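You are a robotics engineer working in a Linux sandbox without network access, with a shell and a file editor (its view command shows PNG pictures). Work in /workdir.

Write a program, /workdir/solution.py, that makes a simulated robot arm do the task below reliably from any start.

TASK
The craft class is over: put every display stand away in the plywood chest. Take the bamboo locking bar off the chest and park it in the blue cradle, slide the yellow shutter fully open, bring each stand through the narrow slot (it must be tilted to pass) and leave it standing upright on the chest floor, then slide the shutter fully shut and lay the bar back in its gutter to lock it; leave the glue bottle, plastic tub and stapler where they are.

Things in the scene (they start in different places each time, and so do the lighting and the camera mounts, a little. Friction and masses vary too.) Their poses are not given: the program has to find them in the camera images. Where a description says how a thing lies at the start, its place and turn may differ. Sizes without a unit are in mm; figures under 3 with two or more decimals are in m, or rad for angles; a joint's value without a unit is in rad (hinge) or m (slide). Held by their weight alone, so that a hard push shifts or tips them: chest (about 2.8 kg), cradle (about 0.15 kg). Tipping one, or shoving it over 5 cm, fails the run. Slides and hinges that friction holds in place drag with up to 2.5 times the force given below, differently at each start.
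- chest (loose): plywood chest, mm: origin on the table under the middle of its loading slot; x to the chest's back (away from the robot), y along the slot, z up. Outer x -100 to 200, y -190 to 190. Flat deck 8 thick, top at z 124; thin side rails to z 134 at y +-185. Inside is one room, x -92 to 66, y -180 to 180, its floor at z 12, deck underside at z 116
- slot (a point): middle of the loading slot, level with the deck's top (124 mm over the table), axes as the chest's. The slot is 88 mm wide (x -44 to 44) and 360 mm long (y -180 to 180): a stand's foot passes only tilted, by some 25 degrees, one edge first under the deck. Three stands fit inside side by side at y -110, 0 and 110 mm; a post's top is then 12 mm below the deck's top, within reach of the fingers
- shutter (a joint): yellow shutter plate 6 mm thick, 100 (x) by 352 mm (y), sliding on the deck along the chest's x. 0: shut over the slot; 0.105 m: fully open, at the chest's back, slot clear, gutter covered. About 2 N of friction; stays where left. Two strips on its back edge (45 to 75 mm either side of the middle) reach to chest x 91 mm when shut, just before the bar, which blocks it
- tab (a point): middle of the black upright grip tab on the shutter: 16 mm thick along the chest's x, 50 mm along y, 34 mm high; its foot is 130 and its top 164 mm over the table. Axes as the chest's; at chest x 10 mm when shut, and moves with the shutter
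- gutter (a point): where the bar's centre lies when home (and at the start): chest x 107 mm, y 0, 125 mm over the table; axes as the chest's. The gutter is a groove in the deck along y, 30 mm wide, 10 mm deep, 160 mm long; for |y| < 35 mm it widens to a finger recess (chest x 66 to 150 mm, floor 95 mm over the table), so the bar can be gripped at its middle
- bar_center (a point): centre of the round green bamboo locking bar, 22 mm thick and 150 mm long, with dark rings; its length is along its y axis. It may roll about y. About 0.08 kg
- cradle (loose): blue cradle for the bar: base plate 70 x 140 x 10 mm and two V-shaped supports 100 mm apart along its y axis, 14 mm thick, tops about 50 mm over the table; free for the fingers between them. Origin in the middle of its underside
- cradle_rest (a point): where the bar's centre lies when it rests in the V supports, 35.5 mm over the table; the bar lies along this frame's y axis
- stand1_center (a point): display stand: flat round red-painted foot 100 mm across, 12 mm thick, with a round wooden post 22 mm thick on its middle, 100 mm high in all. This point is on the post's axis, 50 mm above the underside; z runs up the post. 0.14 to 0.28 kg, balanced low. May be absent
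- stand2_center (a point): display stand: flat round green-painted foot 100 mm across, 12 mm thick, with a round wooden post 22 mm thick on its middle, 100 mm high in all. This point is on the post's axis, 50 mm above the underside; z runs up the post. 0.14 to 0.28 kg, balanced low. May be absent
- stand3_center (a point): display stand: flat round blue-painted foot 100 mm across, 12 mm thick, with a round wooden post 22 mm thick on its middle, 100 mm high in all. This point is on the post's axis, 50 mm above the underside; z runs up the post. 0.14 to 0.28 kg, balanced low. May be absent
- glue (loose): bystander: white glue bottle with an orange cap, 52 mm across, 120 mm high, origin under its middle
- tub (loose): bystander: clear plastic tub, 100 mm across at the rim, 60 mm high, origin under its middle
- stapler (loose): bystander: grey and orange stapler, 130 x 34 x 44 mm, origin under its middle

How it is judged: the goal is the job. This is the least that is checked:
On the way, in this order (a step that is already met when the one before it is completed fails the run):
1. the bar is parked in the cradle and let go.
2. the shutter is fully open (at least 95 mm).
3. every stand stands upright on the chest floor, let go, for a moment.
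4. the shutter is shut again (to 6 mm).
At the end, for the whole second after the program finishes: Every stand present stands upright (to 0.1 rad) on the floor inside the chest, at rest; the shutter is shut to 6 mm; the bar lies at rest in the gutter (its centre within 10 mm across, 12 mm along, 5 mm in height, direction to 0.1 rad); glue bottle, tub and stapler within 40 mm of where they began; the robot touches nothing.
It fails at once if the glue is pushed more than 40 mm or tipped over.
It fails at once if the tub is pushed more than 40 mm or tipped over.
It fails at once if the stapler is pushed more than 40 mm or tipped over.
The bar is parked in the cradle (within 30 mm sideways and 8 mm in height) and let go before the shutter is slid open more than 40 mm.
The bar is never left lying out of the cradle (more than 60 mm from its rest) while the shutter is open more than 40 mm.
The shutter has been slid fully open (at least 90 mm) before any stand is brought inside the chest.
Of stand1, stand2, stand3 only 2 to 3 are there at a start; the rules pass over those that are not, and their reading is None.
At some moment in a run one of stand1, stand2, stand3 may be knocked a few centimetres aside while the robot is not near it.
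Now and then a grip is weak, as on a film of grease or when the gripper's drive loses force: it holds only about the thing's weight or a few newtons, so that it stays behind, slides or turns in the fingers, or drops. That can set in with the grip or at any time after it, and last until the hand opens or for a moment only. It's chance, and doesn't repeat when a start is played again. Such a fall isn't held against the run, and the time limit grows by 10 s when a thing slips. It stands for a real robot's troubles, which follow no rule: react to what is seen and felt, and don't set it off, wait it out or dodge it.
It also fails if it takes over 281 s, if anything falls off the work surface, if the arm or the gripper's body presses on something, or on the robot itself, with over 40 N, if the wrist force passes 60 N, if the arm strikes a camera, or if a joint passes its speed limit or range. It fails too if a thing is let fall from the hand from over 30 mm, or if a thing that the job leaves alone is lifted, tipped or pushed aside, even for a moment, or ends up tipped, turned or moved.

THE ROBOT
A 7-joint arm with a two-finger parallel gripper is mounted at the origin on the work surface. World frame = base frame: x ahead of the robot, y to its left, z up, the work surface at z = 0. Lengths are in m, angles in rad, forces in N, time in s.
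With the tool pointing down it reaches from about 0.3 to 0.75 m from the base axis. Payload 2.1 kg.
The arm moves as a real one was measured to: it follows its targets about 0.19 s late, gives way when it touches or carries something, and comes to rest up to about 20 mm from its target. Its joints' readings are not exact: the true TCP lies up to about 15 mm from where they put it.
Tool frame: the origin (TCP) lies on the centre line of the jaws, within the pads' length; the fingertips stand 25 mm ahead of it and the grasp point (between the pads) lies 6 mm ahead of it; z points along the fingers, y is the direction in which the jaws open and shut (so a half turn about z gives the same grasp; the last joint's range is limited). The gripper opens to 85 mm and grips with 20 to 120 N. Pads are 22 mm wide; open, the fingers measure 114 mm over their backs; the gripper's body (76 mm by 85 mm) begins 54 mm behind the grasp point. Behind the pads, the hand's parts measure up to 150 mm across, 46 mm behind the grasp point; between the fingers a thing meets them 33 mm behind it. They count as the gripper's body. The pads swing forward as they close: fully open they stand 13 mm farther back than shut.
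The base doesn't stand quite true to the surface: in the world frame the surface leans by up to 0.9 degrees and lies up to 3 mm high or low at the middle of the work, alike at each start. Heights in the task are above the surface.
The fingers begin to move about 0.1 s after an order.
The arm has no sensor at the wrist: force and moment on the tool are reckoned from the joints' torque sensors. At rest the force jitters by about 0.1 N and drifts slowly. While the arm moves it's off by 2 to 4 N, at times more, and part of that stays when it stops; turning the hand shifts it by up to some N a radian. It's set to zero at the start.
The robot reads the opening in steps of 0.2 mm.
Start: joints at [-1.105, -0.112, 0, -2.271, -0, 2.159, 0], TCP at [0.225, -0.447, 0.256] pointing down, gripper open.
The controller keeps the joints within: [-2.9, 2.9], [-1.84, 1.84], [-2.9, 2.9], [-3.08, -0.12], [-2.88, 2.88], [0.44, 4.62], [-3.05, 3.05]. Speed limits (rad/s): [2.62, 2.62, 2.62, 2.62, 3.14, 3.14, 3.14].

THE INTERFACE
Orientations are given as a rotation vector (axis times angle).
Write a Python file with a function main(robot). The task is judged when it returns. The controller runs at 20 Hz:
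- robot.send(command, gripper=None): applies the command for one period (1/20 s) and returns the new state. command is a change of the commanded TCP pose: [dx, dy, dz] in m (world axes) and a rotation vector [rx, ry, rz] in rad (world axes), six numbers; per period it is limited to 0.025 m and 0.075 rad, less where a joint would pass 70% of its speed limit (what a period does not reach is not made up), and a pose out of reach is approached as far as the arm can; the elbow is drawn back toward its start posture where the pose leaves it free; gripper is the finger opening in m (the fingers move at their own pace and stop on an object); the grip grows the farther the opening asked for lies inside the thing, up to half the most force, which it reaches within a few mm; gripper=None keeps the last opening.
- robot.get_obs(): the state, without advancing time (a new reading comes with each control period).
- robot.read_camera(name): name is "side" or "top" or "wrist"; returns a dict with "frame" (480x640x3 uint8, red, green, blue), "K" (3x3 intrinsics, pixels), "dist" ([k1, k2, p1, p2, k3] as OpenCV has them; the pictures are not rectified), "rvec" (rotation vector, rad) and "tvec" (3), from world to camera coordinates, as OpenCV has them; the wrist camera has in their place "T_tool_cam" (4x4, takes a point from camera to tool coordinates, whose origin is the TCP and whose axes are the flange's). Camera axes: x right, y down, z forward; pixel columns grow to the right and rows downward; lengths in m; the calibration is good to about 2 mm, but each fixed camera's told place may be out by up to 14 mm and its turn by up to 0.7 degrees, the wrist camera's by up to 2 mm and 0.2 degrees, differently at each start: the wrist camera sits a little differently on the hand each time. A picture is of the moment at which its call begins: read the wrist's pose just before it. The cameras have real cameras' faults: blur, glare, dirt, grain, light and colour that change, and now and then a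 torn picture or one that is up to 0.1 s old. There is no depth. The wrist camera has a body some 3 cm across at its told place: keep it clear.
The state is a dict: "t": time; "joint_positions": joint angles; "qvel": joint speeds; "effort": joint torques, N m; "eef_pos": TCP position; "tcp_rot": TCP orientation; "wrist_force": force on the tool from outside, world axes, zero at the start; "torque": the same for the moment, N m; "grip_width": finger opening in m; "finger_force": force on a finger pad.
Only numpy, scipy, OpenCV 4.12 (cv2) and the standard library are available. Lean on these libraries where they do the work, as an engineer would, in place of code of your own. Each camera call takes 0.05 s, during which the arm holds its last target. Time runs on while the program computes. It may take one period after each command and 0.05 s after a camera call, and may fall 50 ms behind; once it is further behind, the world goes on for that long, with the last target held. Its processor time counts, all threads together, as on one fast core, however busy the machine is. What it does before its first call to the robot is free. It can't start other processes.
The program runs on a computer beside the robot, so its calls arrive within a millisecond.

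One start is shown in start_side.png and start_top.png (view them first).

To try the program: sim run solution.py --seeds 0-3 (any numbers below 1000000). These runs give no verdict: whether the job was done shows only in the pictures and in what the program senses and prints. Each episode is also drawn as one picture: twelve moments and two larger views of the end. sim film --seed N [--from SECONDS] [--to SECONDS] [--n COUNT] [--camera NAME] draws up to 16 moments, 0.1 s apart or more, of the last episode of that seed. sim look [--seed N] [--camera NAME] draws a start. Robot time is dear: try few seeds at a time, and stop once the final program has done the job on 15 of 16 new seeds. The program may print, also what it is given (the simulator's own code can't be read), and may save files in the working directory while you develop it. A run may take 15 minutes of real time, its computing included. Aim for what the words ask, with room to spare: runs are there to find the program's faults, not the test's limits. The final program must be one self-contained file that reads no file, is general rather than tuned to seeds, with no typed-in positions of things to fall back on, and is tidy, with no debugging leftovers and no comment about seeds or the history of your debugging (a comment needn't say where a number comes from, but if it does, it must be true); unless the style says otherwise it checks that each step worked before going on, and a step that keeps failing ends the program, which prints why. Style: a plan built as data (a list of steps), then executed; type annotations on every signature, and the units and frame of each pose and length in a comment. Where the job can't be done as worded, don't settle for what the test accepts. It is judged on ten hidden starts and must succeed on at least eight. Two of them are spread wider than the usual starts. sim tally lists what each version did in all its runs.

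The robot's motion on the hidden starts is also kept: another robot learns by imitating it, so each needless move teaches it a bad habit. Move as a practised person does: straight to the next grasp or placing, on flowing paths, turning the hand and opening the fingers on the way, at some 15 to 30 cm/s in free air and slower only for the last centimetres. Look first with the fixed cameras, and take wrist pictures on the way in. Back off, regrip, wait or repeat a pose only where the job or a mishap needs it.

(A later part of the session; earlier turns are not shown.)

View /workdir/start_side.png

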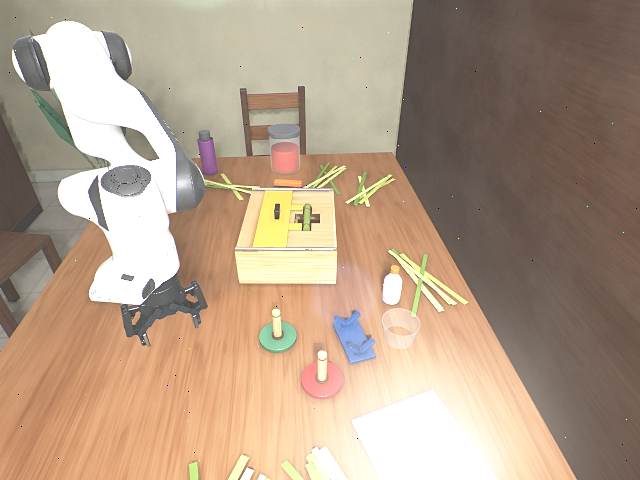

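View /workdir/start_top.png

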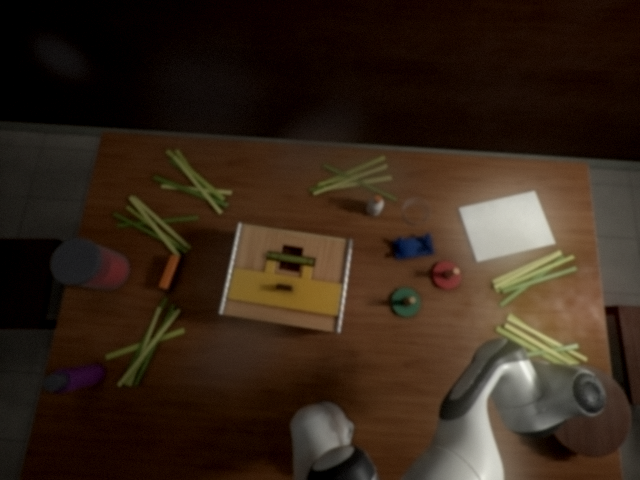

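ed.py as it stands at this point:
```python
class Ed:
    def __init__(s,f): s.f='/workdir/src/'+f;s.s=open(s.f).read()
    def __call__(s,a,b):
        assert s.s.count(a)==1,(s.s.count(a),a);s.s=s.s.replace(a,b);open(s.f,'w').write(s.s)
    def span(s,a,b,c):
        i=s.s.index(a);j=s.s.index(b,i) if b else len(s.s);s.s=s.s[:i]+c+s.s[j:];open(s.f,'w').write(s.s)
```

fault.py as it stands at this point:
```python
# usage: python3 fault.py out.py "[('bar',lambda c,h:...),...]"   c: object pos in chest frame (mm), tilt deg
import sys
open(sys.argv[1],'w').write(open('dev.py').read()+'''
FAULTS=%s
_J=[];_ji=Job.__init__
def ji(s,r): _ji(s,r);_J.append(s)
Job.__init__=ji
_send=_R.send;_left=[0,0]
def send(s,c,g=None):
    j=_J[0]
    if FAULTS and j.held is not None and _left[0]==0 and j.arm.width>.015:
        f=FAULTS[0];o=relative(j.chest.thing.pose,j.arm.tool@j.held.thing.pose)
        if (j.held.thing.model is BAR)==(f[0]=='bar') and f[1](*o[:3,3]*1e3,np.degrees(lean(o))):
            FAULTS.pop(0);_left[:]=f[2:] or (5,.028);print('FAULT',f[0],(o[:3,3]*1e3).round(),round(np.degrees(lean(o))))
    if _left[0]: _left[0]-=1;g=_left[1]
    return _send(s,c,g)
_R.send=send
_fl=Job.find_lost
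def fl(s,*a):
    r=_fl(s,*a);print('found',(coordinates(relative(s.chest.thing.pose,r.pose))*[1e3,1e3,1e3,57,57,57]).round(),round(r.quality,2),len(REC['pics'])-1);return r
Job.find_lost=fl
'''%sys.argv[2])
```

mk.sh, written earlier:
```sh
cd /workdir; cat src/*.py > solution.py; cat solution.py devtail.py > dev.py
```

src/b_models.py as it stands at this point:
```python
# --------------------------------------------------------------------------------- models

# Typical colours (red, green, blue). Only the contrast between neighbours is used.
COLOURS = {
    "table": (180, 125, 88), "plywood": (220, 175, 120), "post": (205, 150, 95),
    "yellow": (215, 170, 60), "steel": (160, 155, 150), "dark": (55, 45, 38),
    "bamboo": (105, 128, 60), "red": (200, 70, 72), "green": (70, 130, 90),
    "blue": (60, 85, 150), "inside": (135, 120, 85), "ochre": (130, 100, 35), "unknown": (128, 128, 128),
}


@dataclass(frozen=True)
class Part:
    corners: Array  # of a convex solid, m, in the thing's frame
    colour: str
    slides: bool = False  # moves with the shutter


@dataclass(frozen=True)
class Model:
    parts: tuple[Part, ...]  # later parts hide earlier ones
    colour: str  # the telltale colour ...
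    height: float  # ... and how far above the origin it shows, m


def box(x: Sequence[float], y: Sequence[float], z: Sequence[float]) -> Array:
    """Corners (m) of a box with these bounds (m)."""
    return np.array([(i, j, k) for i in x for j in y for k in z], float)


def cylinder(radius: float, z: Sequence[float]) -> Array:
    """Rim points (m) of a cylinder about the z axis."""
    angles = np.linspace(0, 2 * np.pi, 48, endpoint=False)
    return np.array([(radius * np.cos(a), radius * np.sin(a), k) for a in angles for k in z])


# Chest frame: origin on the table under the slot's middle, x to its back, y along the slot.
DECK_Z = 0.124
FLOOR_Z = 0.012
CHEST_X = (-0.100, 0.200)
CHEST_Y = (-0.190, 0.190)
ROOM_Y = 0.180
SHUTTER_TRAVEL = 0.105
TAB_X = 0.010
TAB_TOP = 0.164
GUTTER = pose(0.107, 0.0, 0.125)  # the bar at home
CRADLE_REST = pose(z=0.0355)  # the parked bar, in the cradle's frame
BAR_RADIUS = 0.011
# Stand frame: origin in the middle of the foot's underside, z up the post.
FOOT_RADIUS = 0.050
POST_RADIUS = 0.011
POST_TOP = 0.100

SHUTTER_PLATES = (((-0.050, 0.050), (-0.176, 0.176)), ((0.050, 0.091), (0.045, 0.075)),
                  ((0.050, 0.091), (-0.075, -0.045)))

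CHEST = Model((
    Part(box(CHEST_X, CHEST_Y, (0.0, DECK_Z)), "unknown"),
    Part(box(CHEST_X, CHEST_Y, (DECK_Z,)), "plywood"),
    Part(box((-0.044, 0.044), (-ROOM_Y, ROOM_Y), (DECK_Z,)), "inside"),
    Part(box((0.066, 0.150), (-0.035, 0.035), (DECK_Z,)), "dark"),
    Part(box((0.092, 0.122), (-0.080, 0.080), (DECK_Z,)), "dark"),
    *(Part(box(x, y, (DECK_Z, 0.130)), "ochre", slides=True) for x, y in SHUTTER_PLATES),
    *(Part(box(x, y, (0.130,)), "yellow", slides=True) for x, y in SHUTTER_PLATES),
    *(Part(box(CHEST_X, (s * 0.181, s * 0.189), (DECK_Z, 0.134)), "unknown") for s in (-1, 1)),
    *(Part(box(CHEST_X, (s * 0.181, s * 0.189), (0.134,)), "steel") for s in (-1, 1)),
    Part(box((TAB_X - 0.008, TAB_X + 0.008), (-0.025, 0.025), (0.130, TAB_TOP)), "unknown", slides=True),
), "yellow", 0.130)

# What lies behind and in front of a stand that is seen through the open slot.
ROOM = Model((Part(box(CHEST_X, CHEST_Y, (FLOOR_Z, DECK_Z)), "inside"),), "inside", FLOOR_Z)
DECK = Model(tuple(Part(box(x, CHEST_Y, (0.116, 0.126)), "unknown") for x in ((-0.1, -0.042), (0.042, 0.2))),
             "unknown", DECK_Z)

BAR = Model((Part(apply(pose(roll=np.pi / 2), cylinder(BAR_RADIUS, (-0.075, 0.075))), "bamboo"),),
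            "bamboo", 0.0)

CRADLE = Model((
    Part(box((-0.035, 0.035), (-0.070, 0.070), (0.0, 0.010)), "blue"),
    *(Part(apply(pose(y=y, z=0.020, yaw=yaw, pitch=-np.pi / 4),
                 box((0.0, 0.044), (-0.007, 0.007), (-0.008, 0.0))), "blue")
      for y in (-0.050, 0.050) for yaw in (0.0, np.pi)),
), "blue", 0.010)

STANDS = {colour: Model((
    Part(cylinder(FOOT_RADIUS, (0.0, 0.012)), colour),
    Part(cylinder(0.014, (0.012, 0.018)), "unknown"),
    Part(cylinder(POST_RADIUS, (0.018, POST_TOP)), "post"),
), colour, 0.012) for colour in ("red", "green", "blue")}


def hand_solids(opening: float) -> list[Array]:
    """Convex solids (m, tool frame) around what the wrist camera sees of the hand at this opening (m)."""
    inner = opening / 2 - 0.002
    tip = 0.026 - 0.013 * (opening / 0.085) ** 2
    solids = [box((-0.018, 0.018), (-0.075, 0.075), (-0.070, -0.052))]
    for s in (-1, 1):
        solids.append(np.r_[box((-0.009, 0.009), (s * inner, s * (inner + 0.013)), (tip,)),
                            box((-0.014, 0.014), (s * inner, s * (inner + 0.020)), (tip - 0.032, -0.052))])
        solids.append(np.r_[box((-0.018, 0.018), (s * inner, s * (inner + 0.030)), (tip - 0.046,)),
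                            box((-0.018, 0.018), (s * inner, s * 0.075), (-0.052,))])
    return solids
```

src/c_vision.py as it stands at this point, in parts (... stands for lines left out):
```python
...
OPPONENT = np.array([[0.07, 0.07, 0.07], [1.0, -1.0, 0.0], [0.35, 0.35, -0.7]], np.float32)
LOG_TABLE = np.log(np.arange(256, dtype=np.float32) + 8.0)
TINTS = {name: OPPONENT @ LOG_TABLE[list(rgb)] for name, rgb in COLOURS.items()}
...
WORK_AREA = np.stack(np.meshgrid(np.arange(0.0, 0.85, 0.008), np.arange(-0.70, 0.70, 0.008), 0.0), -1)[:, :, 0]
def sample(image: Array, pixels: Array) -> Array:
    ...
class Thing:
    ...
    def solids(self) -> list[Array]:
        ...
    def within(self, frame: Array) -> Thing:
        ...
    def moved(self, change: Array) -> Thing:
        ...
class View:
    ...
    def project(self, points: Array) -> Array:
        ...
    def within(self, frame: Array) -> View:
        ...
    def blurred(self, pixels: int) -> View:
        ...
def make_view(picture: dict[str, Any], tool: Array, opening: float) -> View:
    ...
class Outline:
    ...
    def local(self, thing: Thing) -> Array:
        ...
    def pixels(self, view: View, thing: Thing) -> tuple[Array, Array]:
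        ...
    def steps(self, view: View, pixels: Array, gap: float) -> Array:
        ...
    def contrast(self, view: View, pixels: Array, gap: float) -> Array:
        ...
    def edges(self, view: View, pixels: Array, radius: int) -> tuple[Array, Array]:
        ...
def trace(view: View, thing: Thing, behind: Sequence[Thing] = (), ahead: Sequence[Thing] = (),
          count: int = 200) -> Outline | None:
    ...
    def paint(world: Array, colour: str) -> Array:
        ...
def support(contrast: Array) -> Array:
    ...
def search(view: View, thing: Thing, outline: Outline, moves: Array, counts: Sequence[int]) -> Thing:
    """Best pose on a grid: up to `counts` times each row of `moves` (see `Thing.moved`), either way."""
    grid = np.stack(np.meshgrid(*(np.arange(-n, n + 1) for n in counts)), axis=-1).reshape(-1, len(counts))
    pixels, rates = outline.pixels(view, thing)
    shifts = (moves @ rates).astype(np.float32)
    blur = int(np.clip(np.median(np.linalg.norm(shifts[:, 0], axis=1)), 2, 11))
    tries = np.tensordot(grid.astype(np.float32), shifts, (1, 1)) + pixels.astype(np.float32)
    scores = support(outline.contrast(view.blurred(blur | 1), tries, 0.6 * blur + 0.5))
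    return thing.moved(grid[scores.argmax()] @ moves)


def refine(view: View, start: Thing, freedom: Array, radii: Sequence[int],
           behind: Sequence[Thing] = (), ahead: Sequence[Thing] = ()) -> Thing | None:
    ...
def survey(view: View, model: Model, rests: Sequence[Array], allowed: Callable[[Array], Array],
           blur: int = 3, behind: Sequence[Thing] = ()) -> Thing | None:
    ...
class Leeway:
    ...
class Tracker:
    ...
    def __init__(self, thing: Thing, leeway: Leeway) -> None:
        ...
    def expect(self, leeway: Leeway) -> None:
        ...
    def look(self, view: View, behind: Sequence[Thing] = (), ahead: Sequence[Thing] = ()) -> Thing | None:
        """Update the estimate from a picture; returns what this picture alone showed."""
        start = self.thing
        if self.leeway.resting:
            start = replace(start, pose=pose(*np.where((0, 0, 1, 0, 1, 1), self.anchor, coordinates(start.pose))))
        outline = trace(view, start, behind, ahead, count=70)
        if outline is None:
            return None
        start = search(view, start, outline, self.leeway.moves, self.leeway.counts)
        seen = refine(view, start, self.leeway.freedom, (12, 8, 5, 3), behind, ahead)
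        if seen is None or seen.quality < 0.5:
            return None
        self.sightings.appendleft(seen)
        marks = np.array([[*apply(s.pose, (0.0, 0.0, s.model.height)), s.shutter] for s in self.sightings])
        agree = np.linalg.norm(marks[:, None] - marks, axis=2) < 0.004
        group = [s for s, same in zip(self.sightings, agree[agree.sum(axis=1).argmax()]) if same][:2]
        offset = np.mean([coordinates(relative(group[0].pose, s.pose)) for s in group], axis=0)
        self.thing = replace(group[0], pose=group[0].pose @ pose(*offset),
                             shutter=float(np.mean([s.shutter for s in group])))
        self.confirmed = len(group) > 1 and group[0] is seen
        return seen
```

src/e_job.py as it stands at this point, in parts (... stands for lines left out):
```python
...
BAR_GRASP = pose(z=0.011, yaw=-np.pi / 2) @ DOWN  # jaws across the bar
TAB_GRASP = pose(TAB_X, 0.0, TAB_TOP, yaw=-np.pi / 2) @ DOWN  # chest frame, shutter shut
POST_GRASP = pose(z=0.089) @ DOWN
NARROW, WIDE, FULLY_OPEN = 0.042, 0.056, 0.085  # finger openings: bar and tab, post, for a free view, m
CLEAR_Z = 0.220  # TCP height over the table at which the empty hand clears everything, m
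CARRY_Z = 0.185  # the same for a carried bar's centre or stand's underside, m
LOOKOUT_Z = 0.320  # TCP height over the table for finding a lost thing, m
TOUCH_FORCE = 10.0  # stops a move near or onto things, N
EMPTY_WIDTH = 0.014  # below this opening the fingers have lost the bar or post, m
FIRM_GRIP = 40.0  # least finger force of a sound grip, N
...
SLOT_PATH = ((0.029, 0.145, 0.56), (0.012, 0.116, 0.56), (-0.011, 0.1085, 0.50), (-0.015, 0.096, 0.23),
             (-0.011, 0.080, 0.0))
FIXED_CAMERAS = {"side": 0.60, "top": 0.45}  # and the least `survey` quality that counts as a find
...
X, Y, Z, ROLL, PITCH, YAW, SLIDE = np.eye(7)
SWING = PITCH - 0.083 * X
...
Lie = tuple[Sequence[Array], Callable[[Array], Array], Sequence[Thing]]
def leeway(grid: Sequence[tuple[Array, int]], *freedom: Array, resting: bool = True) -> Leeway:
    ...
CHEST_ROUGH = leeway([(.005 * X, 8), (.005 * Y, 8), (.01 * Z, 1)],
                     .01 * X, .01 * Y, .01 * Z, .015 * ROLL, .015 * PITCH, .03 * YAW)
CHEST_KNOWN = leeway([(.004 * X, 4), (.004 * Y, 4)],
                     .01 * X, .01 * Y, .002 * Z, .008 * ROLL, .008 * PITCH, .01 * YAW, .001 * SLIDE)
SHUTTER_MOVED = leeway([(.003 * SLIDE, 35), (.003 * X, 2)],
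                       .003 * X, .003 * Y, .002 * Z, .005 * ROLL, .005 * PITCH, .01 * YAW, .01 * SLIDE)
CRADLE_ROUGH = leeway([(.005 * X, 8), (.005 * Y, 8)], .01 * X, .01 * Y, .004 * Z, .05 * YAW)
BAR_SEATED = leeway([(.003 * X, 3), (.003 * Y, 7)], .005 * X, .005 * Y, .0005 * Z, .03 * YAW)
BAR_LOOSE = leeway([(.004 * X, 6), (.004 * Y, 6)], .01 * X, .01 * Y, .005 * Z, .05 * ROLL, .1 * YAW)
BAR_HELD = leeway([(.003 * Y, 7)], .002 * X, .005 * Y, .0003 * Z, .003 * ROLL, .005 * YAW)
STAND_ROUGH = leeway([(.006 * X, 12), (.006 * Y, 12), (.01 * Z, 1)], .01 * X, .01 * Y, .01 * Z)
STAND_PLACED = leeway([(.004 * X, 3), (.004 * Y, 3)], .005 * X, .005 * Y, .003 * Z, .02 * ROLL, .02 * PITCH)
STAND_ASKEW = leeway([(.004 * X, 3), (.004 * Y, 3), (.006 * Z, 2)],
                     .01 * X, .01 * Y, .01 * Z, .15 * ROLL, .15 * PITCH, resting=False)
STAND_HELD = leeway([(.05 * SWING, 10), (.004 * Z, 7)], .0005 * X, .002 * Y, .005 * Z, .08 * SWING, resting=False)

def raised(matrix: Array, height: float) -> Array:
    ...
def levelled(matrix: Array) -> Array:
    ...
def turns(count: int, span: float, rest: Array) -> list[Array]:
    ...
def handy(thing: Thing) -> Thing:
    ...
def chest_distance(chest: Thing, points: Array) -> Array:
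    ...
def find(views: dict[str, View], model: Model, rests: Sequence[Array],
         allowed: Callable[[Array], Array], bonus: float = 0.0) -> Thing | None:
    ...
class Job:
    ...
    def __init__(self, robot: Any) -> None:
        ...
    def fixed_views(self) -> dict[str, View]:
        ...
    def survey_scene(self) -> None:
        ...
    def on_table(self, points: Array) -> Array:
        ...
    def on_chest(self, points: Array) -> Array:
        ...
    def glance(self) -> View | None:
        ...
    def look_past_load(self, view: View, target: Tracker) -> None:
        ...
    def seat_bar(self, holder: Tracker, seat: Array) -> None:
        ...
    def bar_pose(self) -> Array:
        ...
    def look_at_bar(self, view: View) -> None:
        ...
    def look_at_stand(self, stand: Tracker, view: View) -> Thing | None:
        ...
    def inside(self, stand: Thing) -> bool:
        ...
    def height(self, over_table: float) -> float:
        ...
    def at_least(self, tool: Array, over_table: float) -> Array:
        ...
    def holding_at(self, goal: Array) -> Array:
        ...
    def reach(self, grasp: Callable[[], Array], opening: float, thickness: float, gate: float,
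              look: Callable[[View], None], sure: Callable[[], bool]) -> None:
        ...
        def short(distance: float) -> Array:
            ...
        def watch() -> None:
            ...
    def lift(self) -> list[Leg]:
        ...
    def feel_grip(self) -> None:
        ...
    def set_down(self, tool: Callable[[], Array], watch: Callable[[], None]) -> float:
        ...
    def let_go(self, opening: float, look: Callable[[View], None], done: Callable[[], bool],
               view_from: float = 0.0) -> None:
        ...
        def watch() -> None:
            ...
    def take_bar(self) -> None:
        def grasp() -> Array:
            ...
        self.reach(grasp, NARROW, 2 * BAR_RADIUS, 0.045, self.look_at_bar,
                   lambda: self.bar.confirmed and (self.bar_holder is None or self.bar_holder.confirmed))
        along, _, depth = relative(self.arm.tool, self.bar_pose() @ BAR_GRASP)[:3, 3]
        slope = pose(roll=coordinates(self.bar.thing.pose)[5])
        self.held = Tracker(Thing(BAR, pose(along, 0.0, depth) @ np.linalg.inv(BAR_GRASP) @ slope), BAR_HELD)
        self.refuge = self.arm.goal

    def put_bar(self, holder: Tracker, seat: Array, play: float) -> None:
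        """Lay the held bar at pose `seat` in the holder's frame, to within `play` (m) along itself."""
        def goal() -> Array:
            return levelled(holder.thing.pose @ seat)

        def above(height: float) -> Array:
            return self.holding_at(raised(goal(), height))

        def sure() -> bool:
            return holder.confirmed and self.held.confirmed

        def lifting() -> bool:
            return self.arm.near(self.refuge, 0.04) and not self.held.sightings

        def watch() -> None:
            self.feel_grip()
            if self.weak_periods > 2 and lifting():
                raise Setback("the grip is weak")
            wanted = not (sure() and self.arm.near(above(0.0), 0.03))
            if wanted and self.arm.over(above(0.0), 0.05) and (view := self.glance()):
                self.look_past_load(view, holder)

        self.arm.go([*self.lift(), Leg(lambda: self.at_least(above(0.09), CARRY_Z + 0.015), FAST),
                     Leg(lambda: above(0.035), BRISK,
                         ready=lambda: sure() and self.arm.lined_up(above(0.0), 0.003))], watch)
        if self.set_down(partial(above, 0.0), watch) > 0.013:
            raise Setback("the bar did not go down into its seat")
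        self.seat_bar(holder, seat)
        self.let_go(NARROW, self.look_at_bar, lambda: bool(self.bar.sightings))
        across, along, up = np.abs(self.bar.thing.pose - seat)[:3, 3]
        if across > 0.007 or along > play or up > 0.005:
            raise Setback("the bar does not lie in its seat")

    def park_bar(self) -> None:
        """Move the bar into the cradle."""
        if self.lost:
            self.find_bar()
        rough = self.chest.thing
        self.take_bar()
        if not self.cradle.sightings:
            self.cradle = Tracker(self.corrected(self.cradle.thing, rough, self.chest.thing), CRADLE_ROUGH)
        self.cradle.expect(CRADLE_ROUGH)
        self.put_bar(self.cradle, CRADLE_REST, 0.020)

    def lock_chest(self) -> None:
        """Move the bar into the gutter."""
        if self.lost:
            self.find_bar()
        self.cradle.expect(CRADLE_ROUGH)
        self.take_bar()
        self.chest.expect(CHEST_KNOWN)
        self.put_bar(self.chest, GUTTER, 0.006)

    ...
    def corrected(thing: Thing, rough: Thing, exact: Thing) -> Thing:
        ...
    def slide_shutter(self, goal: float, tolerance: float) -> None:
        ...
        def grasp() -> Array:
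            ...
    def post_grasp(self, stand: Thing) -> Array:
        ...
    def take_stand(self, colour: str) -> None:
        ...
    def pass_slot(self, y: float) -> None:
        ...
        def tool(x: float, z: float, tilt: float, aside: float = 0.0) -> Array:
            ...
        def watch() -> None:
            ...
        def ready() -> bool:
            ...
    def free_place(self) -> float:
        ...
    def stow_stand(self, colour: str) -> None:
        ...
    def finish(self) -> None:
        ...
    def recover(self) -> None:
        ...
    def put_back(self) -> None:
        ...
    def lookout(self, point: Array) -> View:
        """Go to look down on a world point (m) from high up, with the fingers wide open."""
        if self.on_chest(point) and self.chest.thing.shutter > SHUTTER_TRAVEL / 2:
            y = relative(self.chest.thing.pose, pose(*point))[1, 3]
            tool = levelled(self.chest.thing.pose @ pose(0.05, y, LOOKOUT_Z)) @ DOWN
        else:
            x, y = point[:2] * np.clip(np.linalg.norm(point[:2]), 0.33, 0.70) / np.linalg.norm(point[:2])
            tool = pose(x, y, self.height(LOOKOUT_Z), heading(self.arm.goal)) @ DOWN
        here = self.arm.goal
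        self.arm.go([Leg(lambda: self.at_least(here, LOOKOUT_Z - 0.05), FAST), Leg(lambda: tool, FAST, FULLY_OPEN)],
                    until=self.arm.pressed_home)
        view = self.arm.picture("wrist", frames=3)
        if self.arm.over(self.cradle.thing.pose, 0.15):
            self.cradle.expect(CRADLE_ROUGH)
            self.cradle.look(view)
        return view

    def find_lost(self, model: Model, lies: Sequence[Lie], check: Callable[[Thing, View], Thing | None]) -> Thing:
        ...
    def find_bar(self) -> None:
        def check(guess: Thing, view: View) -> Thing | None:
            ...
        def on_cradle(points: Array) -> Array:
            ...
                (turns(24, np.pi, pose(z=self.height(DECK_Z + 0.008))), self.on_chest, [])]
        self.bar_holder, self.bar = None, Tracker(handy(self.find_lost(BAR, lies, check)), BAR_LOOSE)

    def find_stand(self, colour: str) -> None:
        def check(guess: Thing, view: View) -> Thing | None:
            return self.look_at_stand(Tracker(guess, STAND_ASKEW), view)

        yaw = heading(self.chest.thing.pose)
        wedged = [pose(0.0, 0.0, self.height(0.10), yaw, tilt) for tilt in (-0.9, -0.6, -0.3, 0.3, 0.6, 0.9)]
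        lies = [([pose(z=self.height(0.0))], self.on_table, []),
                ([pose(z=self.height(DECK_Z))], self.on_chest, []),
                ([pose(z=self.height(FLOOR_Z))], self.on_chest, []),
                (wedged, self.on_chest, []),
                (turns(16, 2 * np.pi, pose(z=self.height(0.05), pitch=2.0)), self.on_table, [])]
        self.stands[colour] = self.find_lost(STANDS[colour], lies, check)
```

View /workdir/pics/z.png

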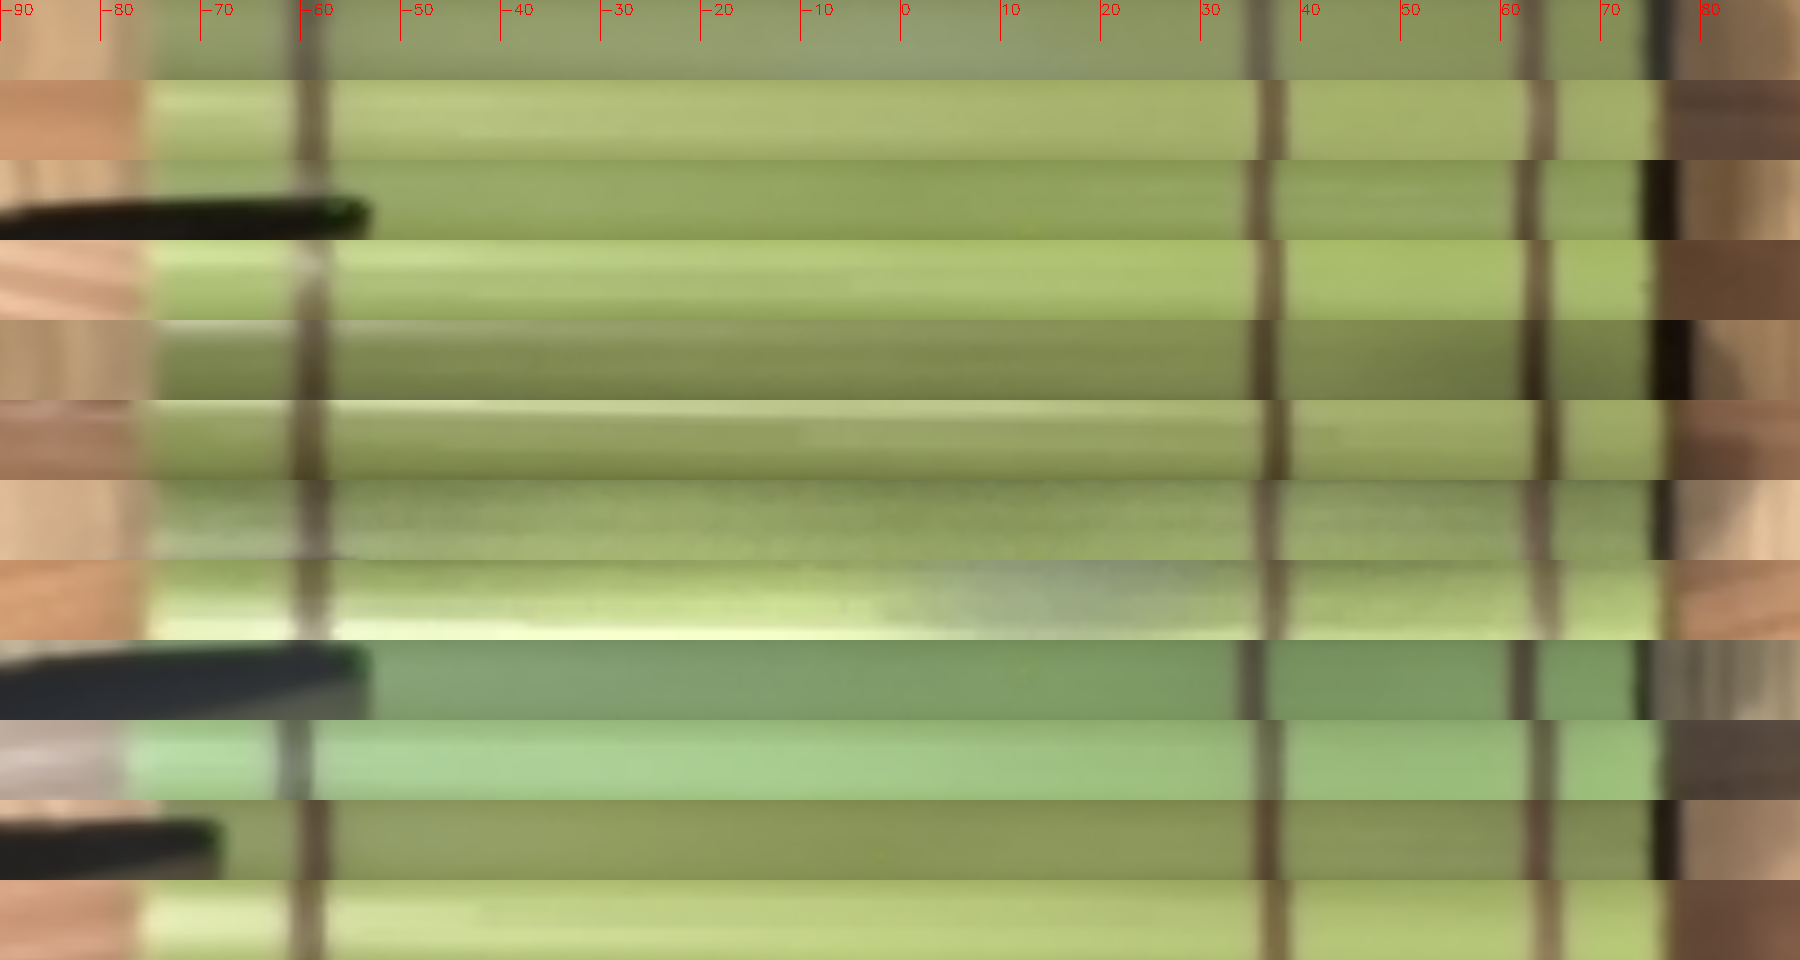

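```bash
cd /workdir; python3 - <<'E'
from ed import Ed
r=Ed('b_models.py')
r('''above the origin it shows, m
''','''above the origin it shows, m
    ringed: bool = False  # has thin dark lines that could be taken for its edges
''')
r('''            "bamboo", 0.0)''','''            "bamboo", 0.0, ringed=True)''')
r=Ed('c_vision.py')
r('''    scores = support(outline.contrast(view.blurred(blur | 1), tries, 0.6 * blur + 0.5))
    return thing.moved(grid[scores.argmax()] @ moves)
''','''    soft = view.blurred(blur | 1)
    contrast = outline.contrast(soft, tries, 0.6 * blur + 0.5)
    if thing.model.ringed:
        contrast = np.minimum(contrast, outline.contrast(soft, tries, 2.3 * blur))
    return thing.moved(grid[support(contrast).argmax()] @ moves)
''')
r("outline = trace(view, start, behind, ahead, count=70)","outline = trace(view, start, behind, ahead, count=90)")
r=Ed('e_job.py')
r("BAR_HELD = leeway([(.003 * Y, 7)]","BAR_HELD = leeway([(.003 * Y, 3)]")
r("BAR_LOOSE = leeway([(.004 * X, 6), (.004 * Y, 6)]","BAR_LOOSE = leeway([(.003 * X, 7), (.003 * Y, 7)]")
r('''seat: Array, play: float) -> None:
        """Lay the held bar at pose `seat` in the holder's frame, to within `play` (m) along itself."""''','''seat: Array, play: float, rise: float) -> None:
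        """Lay the held bar at pose `seat` in the holder's frame.

        It may come to rest up to `play` (m) off along itself, and be felt up to `rise` (m) too high.
        """''')
r("watch) > 0.013:","watch) > rise:")
r("self.look_at_bar, lambda: bool(self.bar.sightings))","self.look_at_bar, lambda: bool(self.bar.sightings), view_from=0.035)")
r("CRADLE_REST, 0.020)","CRADLE_REST, play=0.020, rise=0.013)")
r("GUTTER, 0.006)","GUTTER, play=0.006, rise=0.006)")
r("if self.on_chest(point) and","if chest_distance(self.chest.thing, point) < 0.05 and")
r('''            y = relative(self.chest.thing.pose, pose(*point))[1, 3]
''','''            y = np.clip(relative(self.chest.thing.pose, pose(*point))[1, 3], -ROOM_Y, ROOM_Y)
''')
r('''                ([pose(z=self.height(FLOOR_Z))], self.on_chest, []),''','''                ([pose(z=self.height(FLOOR_Z))], on_free_floor, [replace(self.chest.thing, model=ROOM)]),''')
r('''        yaw = heading(self.chest.thing.pose)
''','''        def on_free_floor(points: Array) -> Array:
            x, y, _ = apply(np.linalg.inv(self.chest.thing.pose), points).T
            free = np.all(np.abs(y[:, None] - self.stowed) > FOOT_RADIUS, axis=1)
            return free & (np.abs(x) < FOOT_RADIUS) & (np.abs(y) < ROOM_Y)

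        yaw = heading(self.chest.thing.pose)
''')
E
sh mk.sh
python3 fault.py f1.py "[('bar',lambda x,y,z,t:y<-130),('s',lambda x,y,z,t:t>25),('s',lambda x,y,z,t:y>-240 and z>150),('s',lambda x,y,z,t:y>-300 and z>150)]"
python3 fault.py f2.py "[('bar',lambda x,y,z,t:y<-200),('s',lambda x,y,z,t:y>-290 and z>150)]"
sim run f1.py --seeds 9; sim run f2.py --seeds 10
```

```text
seed 9: ran (29.13 s, 2.88 s of it while the program computed)
  peaks (forces smoothed over 0.04 s; joint_speed as a share of its limit): {'wrist_N': 31.12, 'joint_speed': 0.4}
  printed:
    [6.7] FAULT bar [ 111. -132.  180.] 3
    [7.2] Trying to park the bar in the cradle: it slipped out of the fingers.
    [13.6] Trying to park the bar in the cradle: it is nowhere to be seen.
    [18.0] found [ 274. -308.   -5.  -32.    2.   -1.] 0.72 28
    [20.6] Trying to park the bar in the cradle: bumped into something.
    [21.1] Trying to park the bar in the cradle: bumped into something.
    [24.5] found [ 266. -306.    0.  -32.    2.   -2.] 0.69 46
    [27.0] Trying to park the bar in the cradle: the fingers met something on the way in.
    [27.3] Trying to park the bar in the cradle: bumped into something.
    [27.8] Stopping: could not park the bar in the cradle in 6 tries.
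    rec 23069
seed 9 drawn, picture: /workdir/pics/film_31_9.png
1 run
seed 10: ran (54.88 s, 0.88 s of it while the program computed)
  peaks (forces smoothed over 0.04 s; joint_speed as a share of its limit): {'wrist_N': 5.28, 'joint_speed': 0.28}
  printed:
    [7.1] FAULT bar [ 107. -201.  182.] 3
    [7.7] Trying to park the bar in the cradle: it slipped out of the fingers.
    [9.6] found [  98. -292.   18.   18.    2.    5.] 0.86 12
    [17.4] Trying to park the bar in the cradle: the wrist camera could not make sure of the goal.
    [26.4] Trying to park the bar in the cradle: the wrist camera could not make sure of the goal.
    [33.4] Trying to park the bar in the cradle: the wrist camera could not make sure of the goal.
    [41.4] Trying to park the bar in the cradle: the wrist camera could not make sure of the goal.
    [50.1] Trying to park the bar in the cradle: the wrist camera could not make sure of the goal.
    [53.4] Stopping: could not park the bar in the cradle in 6 tries.
    rec 29094
seed 10 drawn, picture: /workdir/pics/film_32_10.png
1 run
```

```bash
cd /workdir; python3 rep.py 29094 looks 9 18; python3 rep.py 23069 looks 7 21 | grep wrist; python3 rep.py 23069 pics 10,28,32; cp pics/w.png pics/w1.png; python3 rep.py 29094 pics 12,17,24; python3 -c "
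import cv2,numpy as np;cv2.imwrite('pics/w.png',np.vstack([cv2.imread('pics/w1.png'),cv2.imread('pics/w.png')]))"
```

View /workdir/pics/w.png

```text
12 9.65 wrist [620.8 -66.2 320.1] cradle [ 615.8 -152.2    4.8   10.2    0.     0. ] 0.0 q 0.86
12 9.65 wrist [620.8 -66.2 320.1] bar [ 381.  -291.    16.1  -65.     0.     0. ] 0.0 q 0.19
12 9.65 wrist [620.8 -66.2 320.1] bar [ 381.  -290.5   16.4  -65.7   -0.    -0.4] 0.0 q 0.19
12 9.65 wrist [620.8 -66.2 320.1] bar [ 614.1 -139.3   36.9   13.7    0.     0. ] 0.0 q 0.79
12 9.65 wrist [620.8 -66.2 320.1] bar [ 613.1 -138.9   28.4   13.3    0.     4.3] 0.0 q 0.86
12 9.65 wrist [620.8 -66.2 320.1] bar [502.9 -20.6 137.1  85.    0.    0. ] 0.0 q 0.46
12 9.65 wrist [620.8 -66.2 320.1] bar [501.5 -20.8 135.5  85.2   0.   -0.8] 0.0 q 0.47
13 9.89 wrist [620.5 -69.2 320.9] bar [ 612.6 -140.3   25.3   13.2    0.     5.4] 0.0 q 0.9
14 10.09 wrist [620.5 -69.3 320.9] bar [ 612.6 -140.5   25.4   13.2    0.     5.4] 0.0 q 0.9
15 10.29 wrist [620.2 -71.3 320.2] bar [ 612.4 -140.    25.6   13.3    0.     4.9] 0.0 q 0.9
16 10.49 wrist [619.7 -82.3 305.2] bar [ 612.2 -139.4   26.8   13.2    0.     5.1] 0.0 q 0.88
17 10.69 wrist [ 618.3 -105.3  270.3] bar [ 611.4 -137.2   28.8   13.3    0.     4.3] 0.0 q 0.89
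18 10.89 wrist [ 614.7 -128.2  236. ] bar [ 609.4 -132.1   21.6   12.8    0.1   13.7] 0.0 q 0.93
19 11.09 wrist [ 612.3 -140.2  212. ] bar [ 609.3 -131.2   23.3   13.1    0.    13.8] 0.0 q 0.95
20 11.29 wrist [ 611.4 -141.7  191.1] bar [ 606.5 -118.5   34.8   13.3   -0.     5.5] 0.0 q 0.96
21 11.49 wrist [ 610.5 -141.4  167.4] bar [ 606.1 -117.3   35.9   13.2   -0.     5.2] 0.0 q 0.96
22 11.69 wrist [ 609.7 -141.2  142.2] bar [ 606.  -117.4   36.8   13.2    0.     6.5] 0.0 q 0.94
23 13.54 wrist [ 606.  -117.1   52.1] cradle [ 608.9 -147.7    3.8   10.7    0.     0. ] 0.0 q 0.55
23 13.54 wrist [ 606.  -117.1   52.1] bar [   1.2    2.4   15.8  -89.9   -0.  -174.2] 0.0 q 0.52
24 13.74 wrist [ 606.  -117.1   52.1] cradle [ 608.9 -147.7    3.8   10.7    0.     0. ] 0.0 q 0.56
24 13.74 wrist [ 606.  -117.1   52.1] bar [   1.2    2.4   15.7  -89.8   -0.  -174.2] 0.0 q 0.52
25 14.19 wrist [ 608.9 -117.9   72.1] cradle [ 609.8 -148.2    3.2   10.7    0.     0. ] 0.0 q 0.58
25 14.19 wrist [ 608.9 -117.9   72.1] bar [   1.2    2.1   15.7  -89.8   -0.  -174.1] 0.0 q 0.59
26 14.39 wrist [ 612.  -118.9  121.2] cradle [ 611.  -147.4    4.9   11.1    0.     0. ] 0.0 q 0.74
26 14.39 wrist [ 612.  -118.9  121.2] bar [   1.1    2.4   15.6  -90.     0.  -174.1] 0.0 q 0.41
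27 14.59 wrist [ 610.1 -118.7  167.7] cradle [ 611.6 -148.1    5.3   11.3    0.     0. ] 0.0 q 0.89
27 14.59 wrist [ 610.1 -118.7  167.7] bar [  -3.3    2.3   15.2  -89.9    0.  -174.1] 0.0 q 0.52
28 14.79 wrist [ 609.2 -121.3  193.6] cradle [ 612.  -148.5    5.7   11.5    0.     0. ] 0.0 q 0.72
28 14.79 wrist [ 609.2 -121.3  193.6] bar [  -3.4    1.8   15.3  -89.8   -0.  -174.2] 0.0 q 0.53
29 14.99 wrist [ 607.5 -133.6  195.7] cradle [ 612.3 -149.5    6.6   11.7    0.     0. ] 0.0 q 0.8
29 14.99 wrist [ 607.5 -133.6  195.7] bar [  -3.4    1.8   15.8  -89.8   -0.  -174.2] 0.0 q 0.58
30 15.19 wrist [ 608.2 -143.5  182.2] cradle [ 612.  -149.3    6.3   11.9    0.     0. ] 0.0 q 0.78
30 15.19 wrist [ 608.2 -143.5  182.2] bar [  -3.5    1.9   15.8  -89.7   -0.  -174.2] 0.0 q 0.58
31 15.39 wrist [ 611.1 -145.6  155.9] cradle [ 611.7 -148.3    4.6   11.9    0.     0. ] 0.0 q 0.69
31 15.39 wrist [ 611.1 -145.6  155.9] bar [  -3.3    1.8   15.8  -89.8    0.  -174.2] 0.0 q 0.58
32 15.59 wrist [ 612.6 -146.5  131.3] cradle [ 611.3 -147.8    6.3   11.4    0.     0. ] 0.0 q 0.83
32 15.59 wrist [ 612.6 -146.5  131.3] bar [  -3.4    2.    15.8  -89.7   -0.  -174.2] 0.0 q 0.57
33 15.79 wrist [ 613.1 -148.6  112.6] cradle [ 611.3 -148.     6.5   11.5    0.     0. ] 0.0 q 0.81
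33 15.79 wrist [ 613.1 -148.6  112.6] bar [  -3.3    2.2   15.7  -89.8    0.  -174.2] 0.0 q 0.52
34 15.99 wrist [ 613.5 -149.7   99.8] cradle [ 611.1 -147.8    6.7   11.5    0.     0. ] 0.0 q 0.8
34 15.99 wrist [ 613.5 -149.7   99.8] bar [  -3.3    2.3   15.7  -89.8    0.  -174.1] 0.0 q 0.47
35 16.19 wrist [ 613.9 -149.8   95.4] cradle [ 611.  -147.2    6.4   11.7    0.     0. ] 0.0 q 0.8
35 16.19 wrist [ 613.9 -149.8   95.4] bar [  -3.3    2.4   15.7  -89.8    0.  -174.1] 0.0 q 0.46
36 16.39 wrist [ 614.2 -149.8   95.5] cradle [ 611.1 -147.6    6.4   11.6    0.     0. ] 0.0 q 0.79
36 16.39 wrist [ 614.2 -149.8   95.5] bar [  -3.3    2.4   15.7  -89.8    0.  -174.1] 0.0 q 0.47
37 16.59 wrist [ 614.1 -149.8   95.2] cradle [ 611.  -147.2    6.3   11.7    0.     0. ] 0.0 q 0.76
37 16.59 wrist [ 614.1 -149.8   95.2] bar [  -3.3    2.4   15.7  -89.8    0.  -174.1] 0.0 q 0.45
38 16.79 wrist [ 613.7 -149.6   94.5] cradle [ 611.  -147.1    6.4   11.7    0.     0. ] 0.0 q 0.77
38 16.79 wrist [ 613.7 -149.6   94.5] bar [  -3.3    2.4   15.7  -89.8    0.  -174.1] 0.0 q 0.43
39 16.99 wrist [ 613.4 -149.1   93.9] cradle [ 611.  -147.     6.5   11.6    0.     0. ] 0.0 q 0.8
39 16.99 wrist [ 613.4 -149.1   93.9] bar [  -3.3    2.4   15.7  -89.8    0.  -174.1] 0.0 q 0.46
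40 17.19 wrist [ 613.4 -148.5   93.7] cradle [ 611.  -147.     6.4   11.7    0.     0. ] 0.0 q 0.81
40 17.19 wrist [ 613.4 -148.5   93.7] bar [  -3.3    2.4   15.7  -89.8    0.  -174.1] 0.0 q 0.45
41 17.39 wrist [ 613.4 -148.4   93.6] cradle [ 611.  -147.3    6.5   11.6    0.     0. ] 0.0 q 0.77
41 17.39 wrist [ 613.4 -148.4   93.6] bar [  -3.3    2.4   15.7  -89.8    0.  -174.1] 0.0 q 0.44
10 9.24 wrist [587.2  56.1 321.1] bar [765.7 -79.5  16.1 -25.    0.    0. ] 0.0 q 0.56
10 9.24 wrist [587.2  56.1 321.1] bar [756.7 -89.7  18.6 -26.7   0.    0.4] 0.0 q 0.55
10 9.24 wrist [587.2  56.1 321.1] bar [ 658.6 -158.3   37.1   -2.8    0.     0. ] 0.0 q 0.11
10 9.24 wrist [587.2  56.1 321.1] bar [ 635.6 -177.8   36.8   -1.4    0.    -0. ] 0.0 q 0.29
10 9.24 wrist [587.2  56.1 321.1] bar [604.1  33.6 137.  -86.3   0.    0. ] 0.0 q 0.5
10 9.24 wrist [587.2  56.1 321.1] bar [605.2  32.4 133.9 -86.2  -0.    0.1] 0.0 q 0.52
19 13.73 wrist [135.  632.5 320.9] bar [194.7 697.5  16.   23.5   0.    0. ] 0.0 q 0.38
19 13.73 wrist [135.  632.5 320.9] bar [190.2 695.3  15.1  23.4  -0.   -0.2] 0.0 q 0.41
28 18.07 wrist [590.6  49.8 321.9] bar [765.3 -78.8  15.9 -27.2   0.    0. ] 0.0 q 0.72
28 18.07 wrist [590.6  49.8 321.9] bar [767.  -79.9  12.  -27.8  -0.   -0.2] 0.0 q 0.72
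28 18.07 wrist [590.6  49.8 321.9] bar [ 564.9 -173.4   37.    -0.3    0.     0. ] 0.0 q 0.33
28 18.07 wrist [590.6  49.8 321.9] bar [ 586.5 -162.5   37.    -0.1   -0.     0.1] 0.0 q 0.31
28 18.07 wrist [590.6  49.8 321.9] bar [602.3  35.2 137.  -86.2   0.    0. ] 0.0 q 0.5
28 18.07 wrist [590.6  49.8 321.9] bar [603.3  33.8 133.  -86.1  -0.    0.1] 0.0 q 0.51
29 19.42 wrist [707.2 -34.3 255. ] bar [761.9 -80.7   3.9 -28.6  -0.   -0.6] 0.0 q 0.83
30 19.62 wrist [736.8 -57.9 235.3] bar [757.9 -78.8  14.5 -29.1  -0.   -1.6] 0.0 q 0.68
31 19.82 wrist [756.8 -73.7 219.9] bar [756.4 -78.3  12.7 -28.    0.   -3.7] 0.0 q 0.83
32 20.02 wrist [764.2 -82.3 201.2] bar [755.2 -77.7  12.7 -28.1   0.   -4.3] 0.0 q 0.87
33 20.22 wrist [767.8 -82.7 180.4] bar [754.7 -77.4  13.7 -27.9   0.   -4.6] 0.0 q 0.83
34 20.42 wrist [769.2 -78.9 157.1] bar [753.6 -76.9  14.1 -28.   -0.   -5.1] 0.0 q 0.82
```

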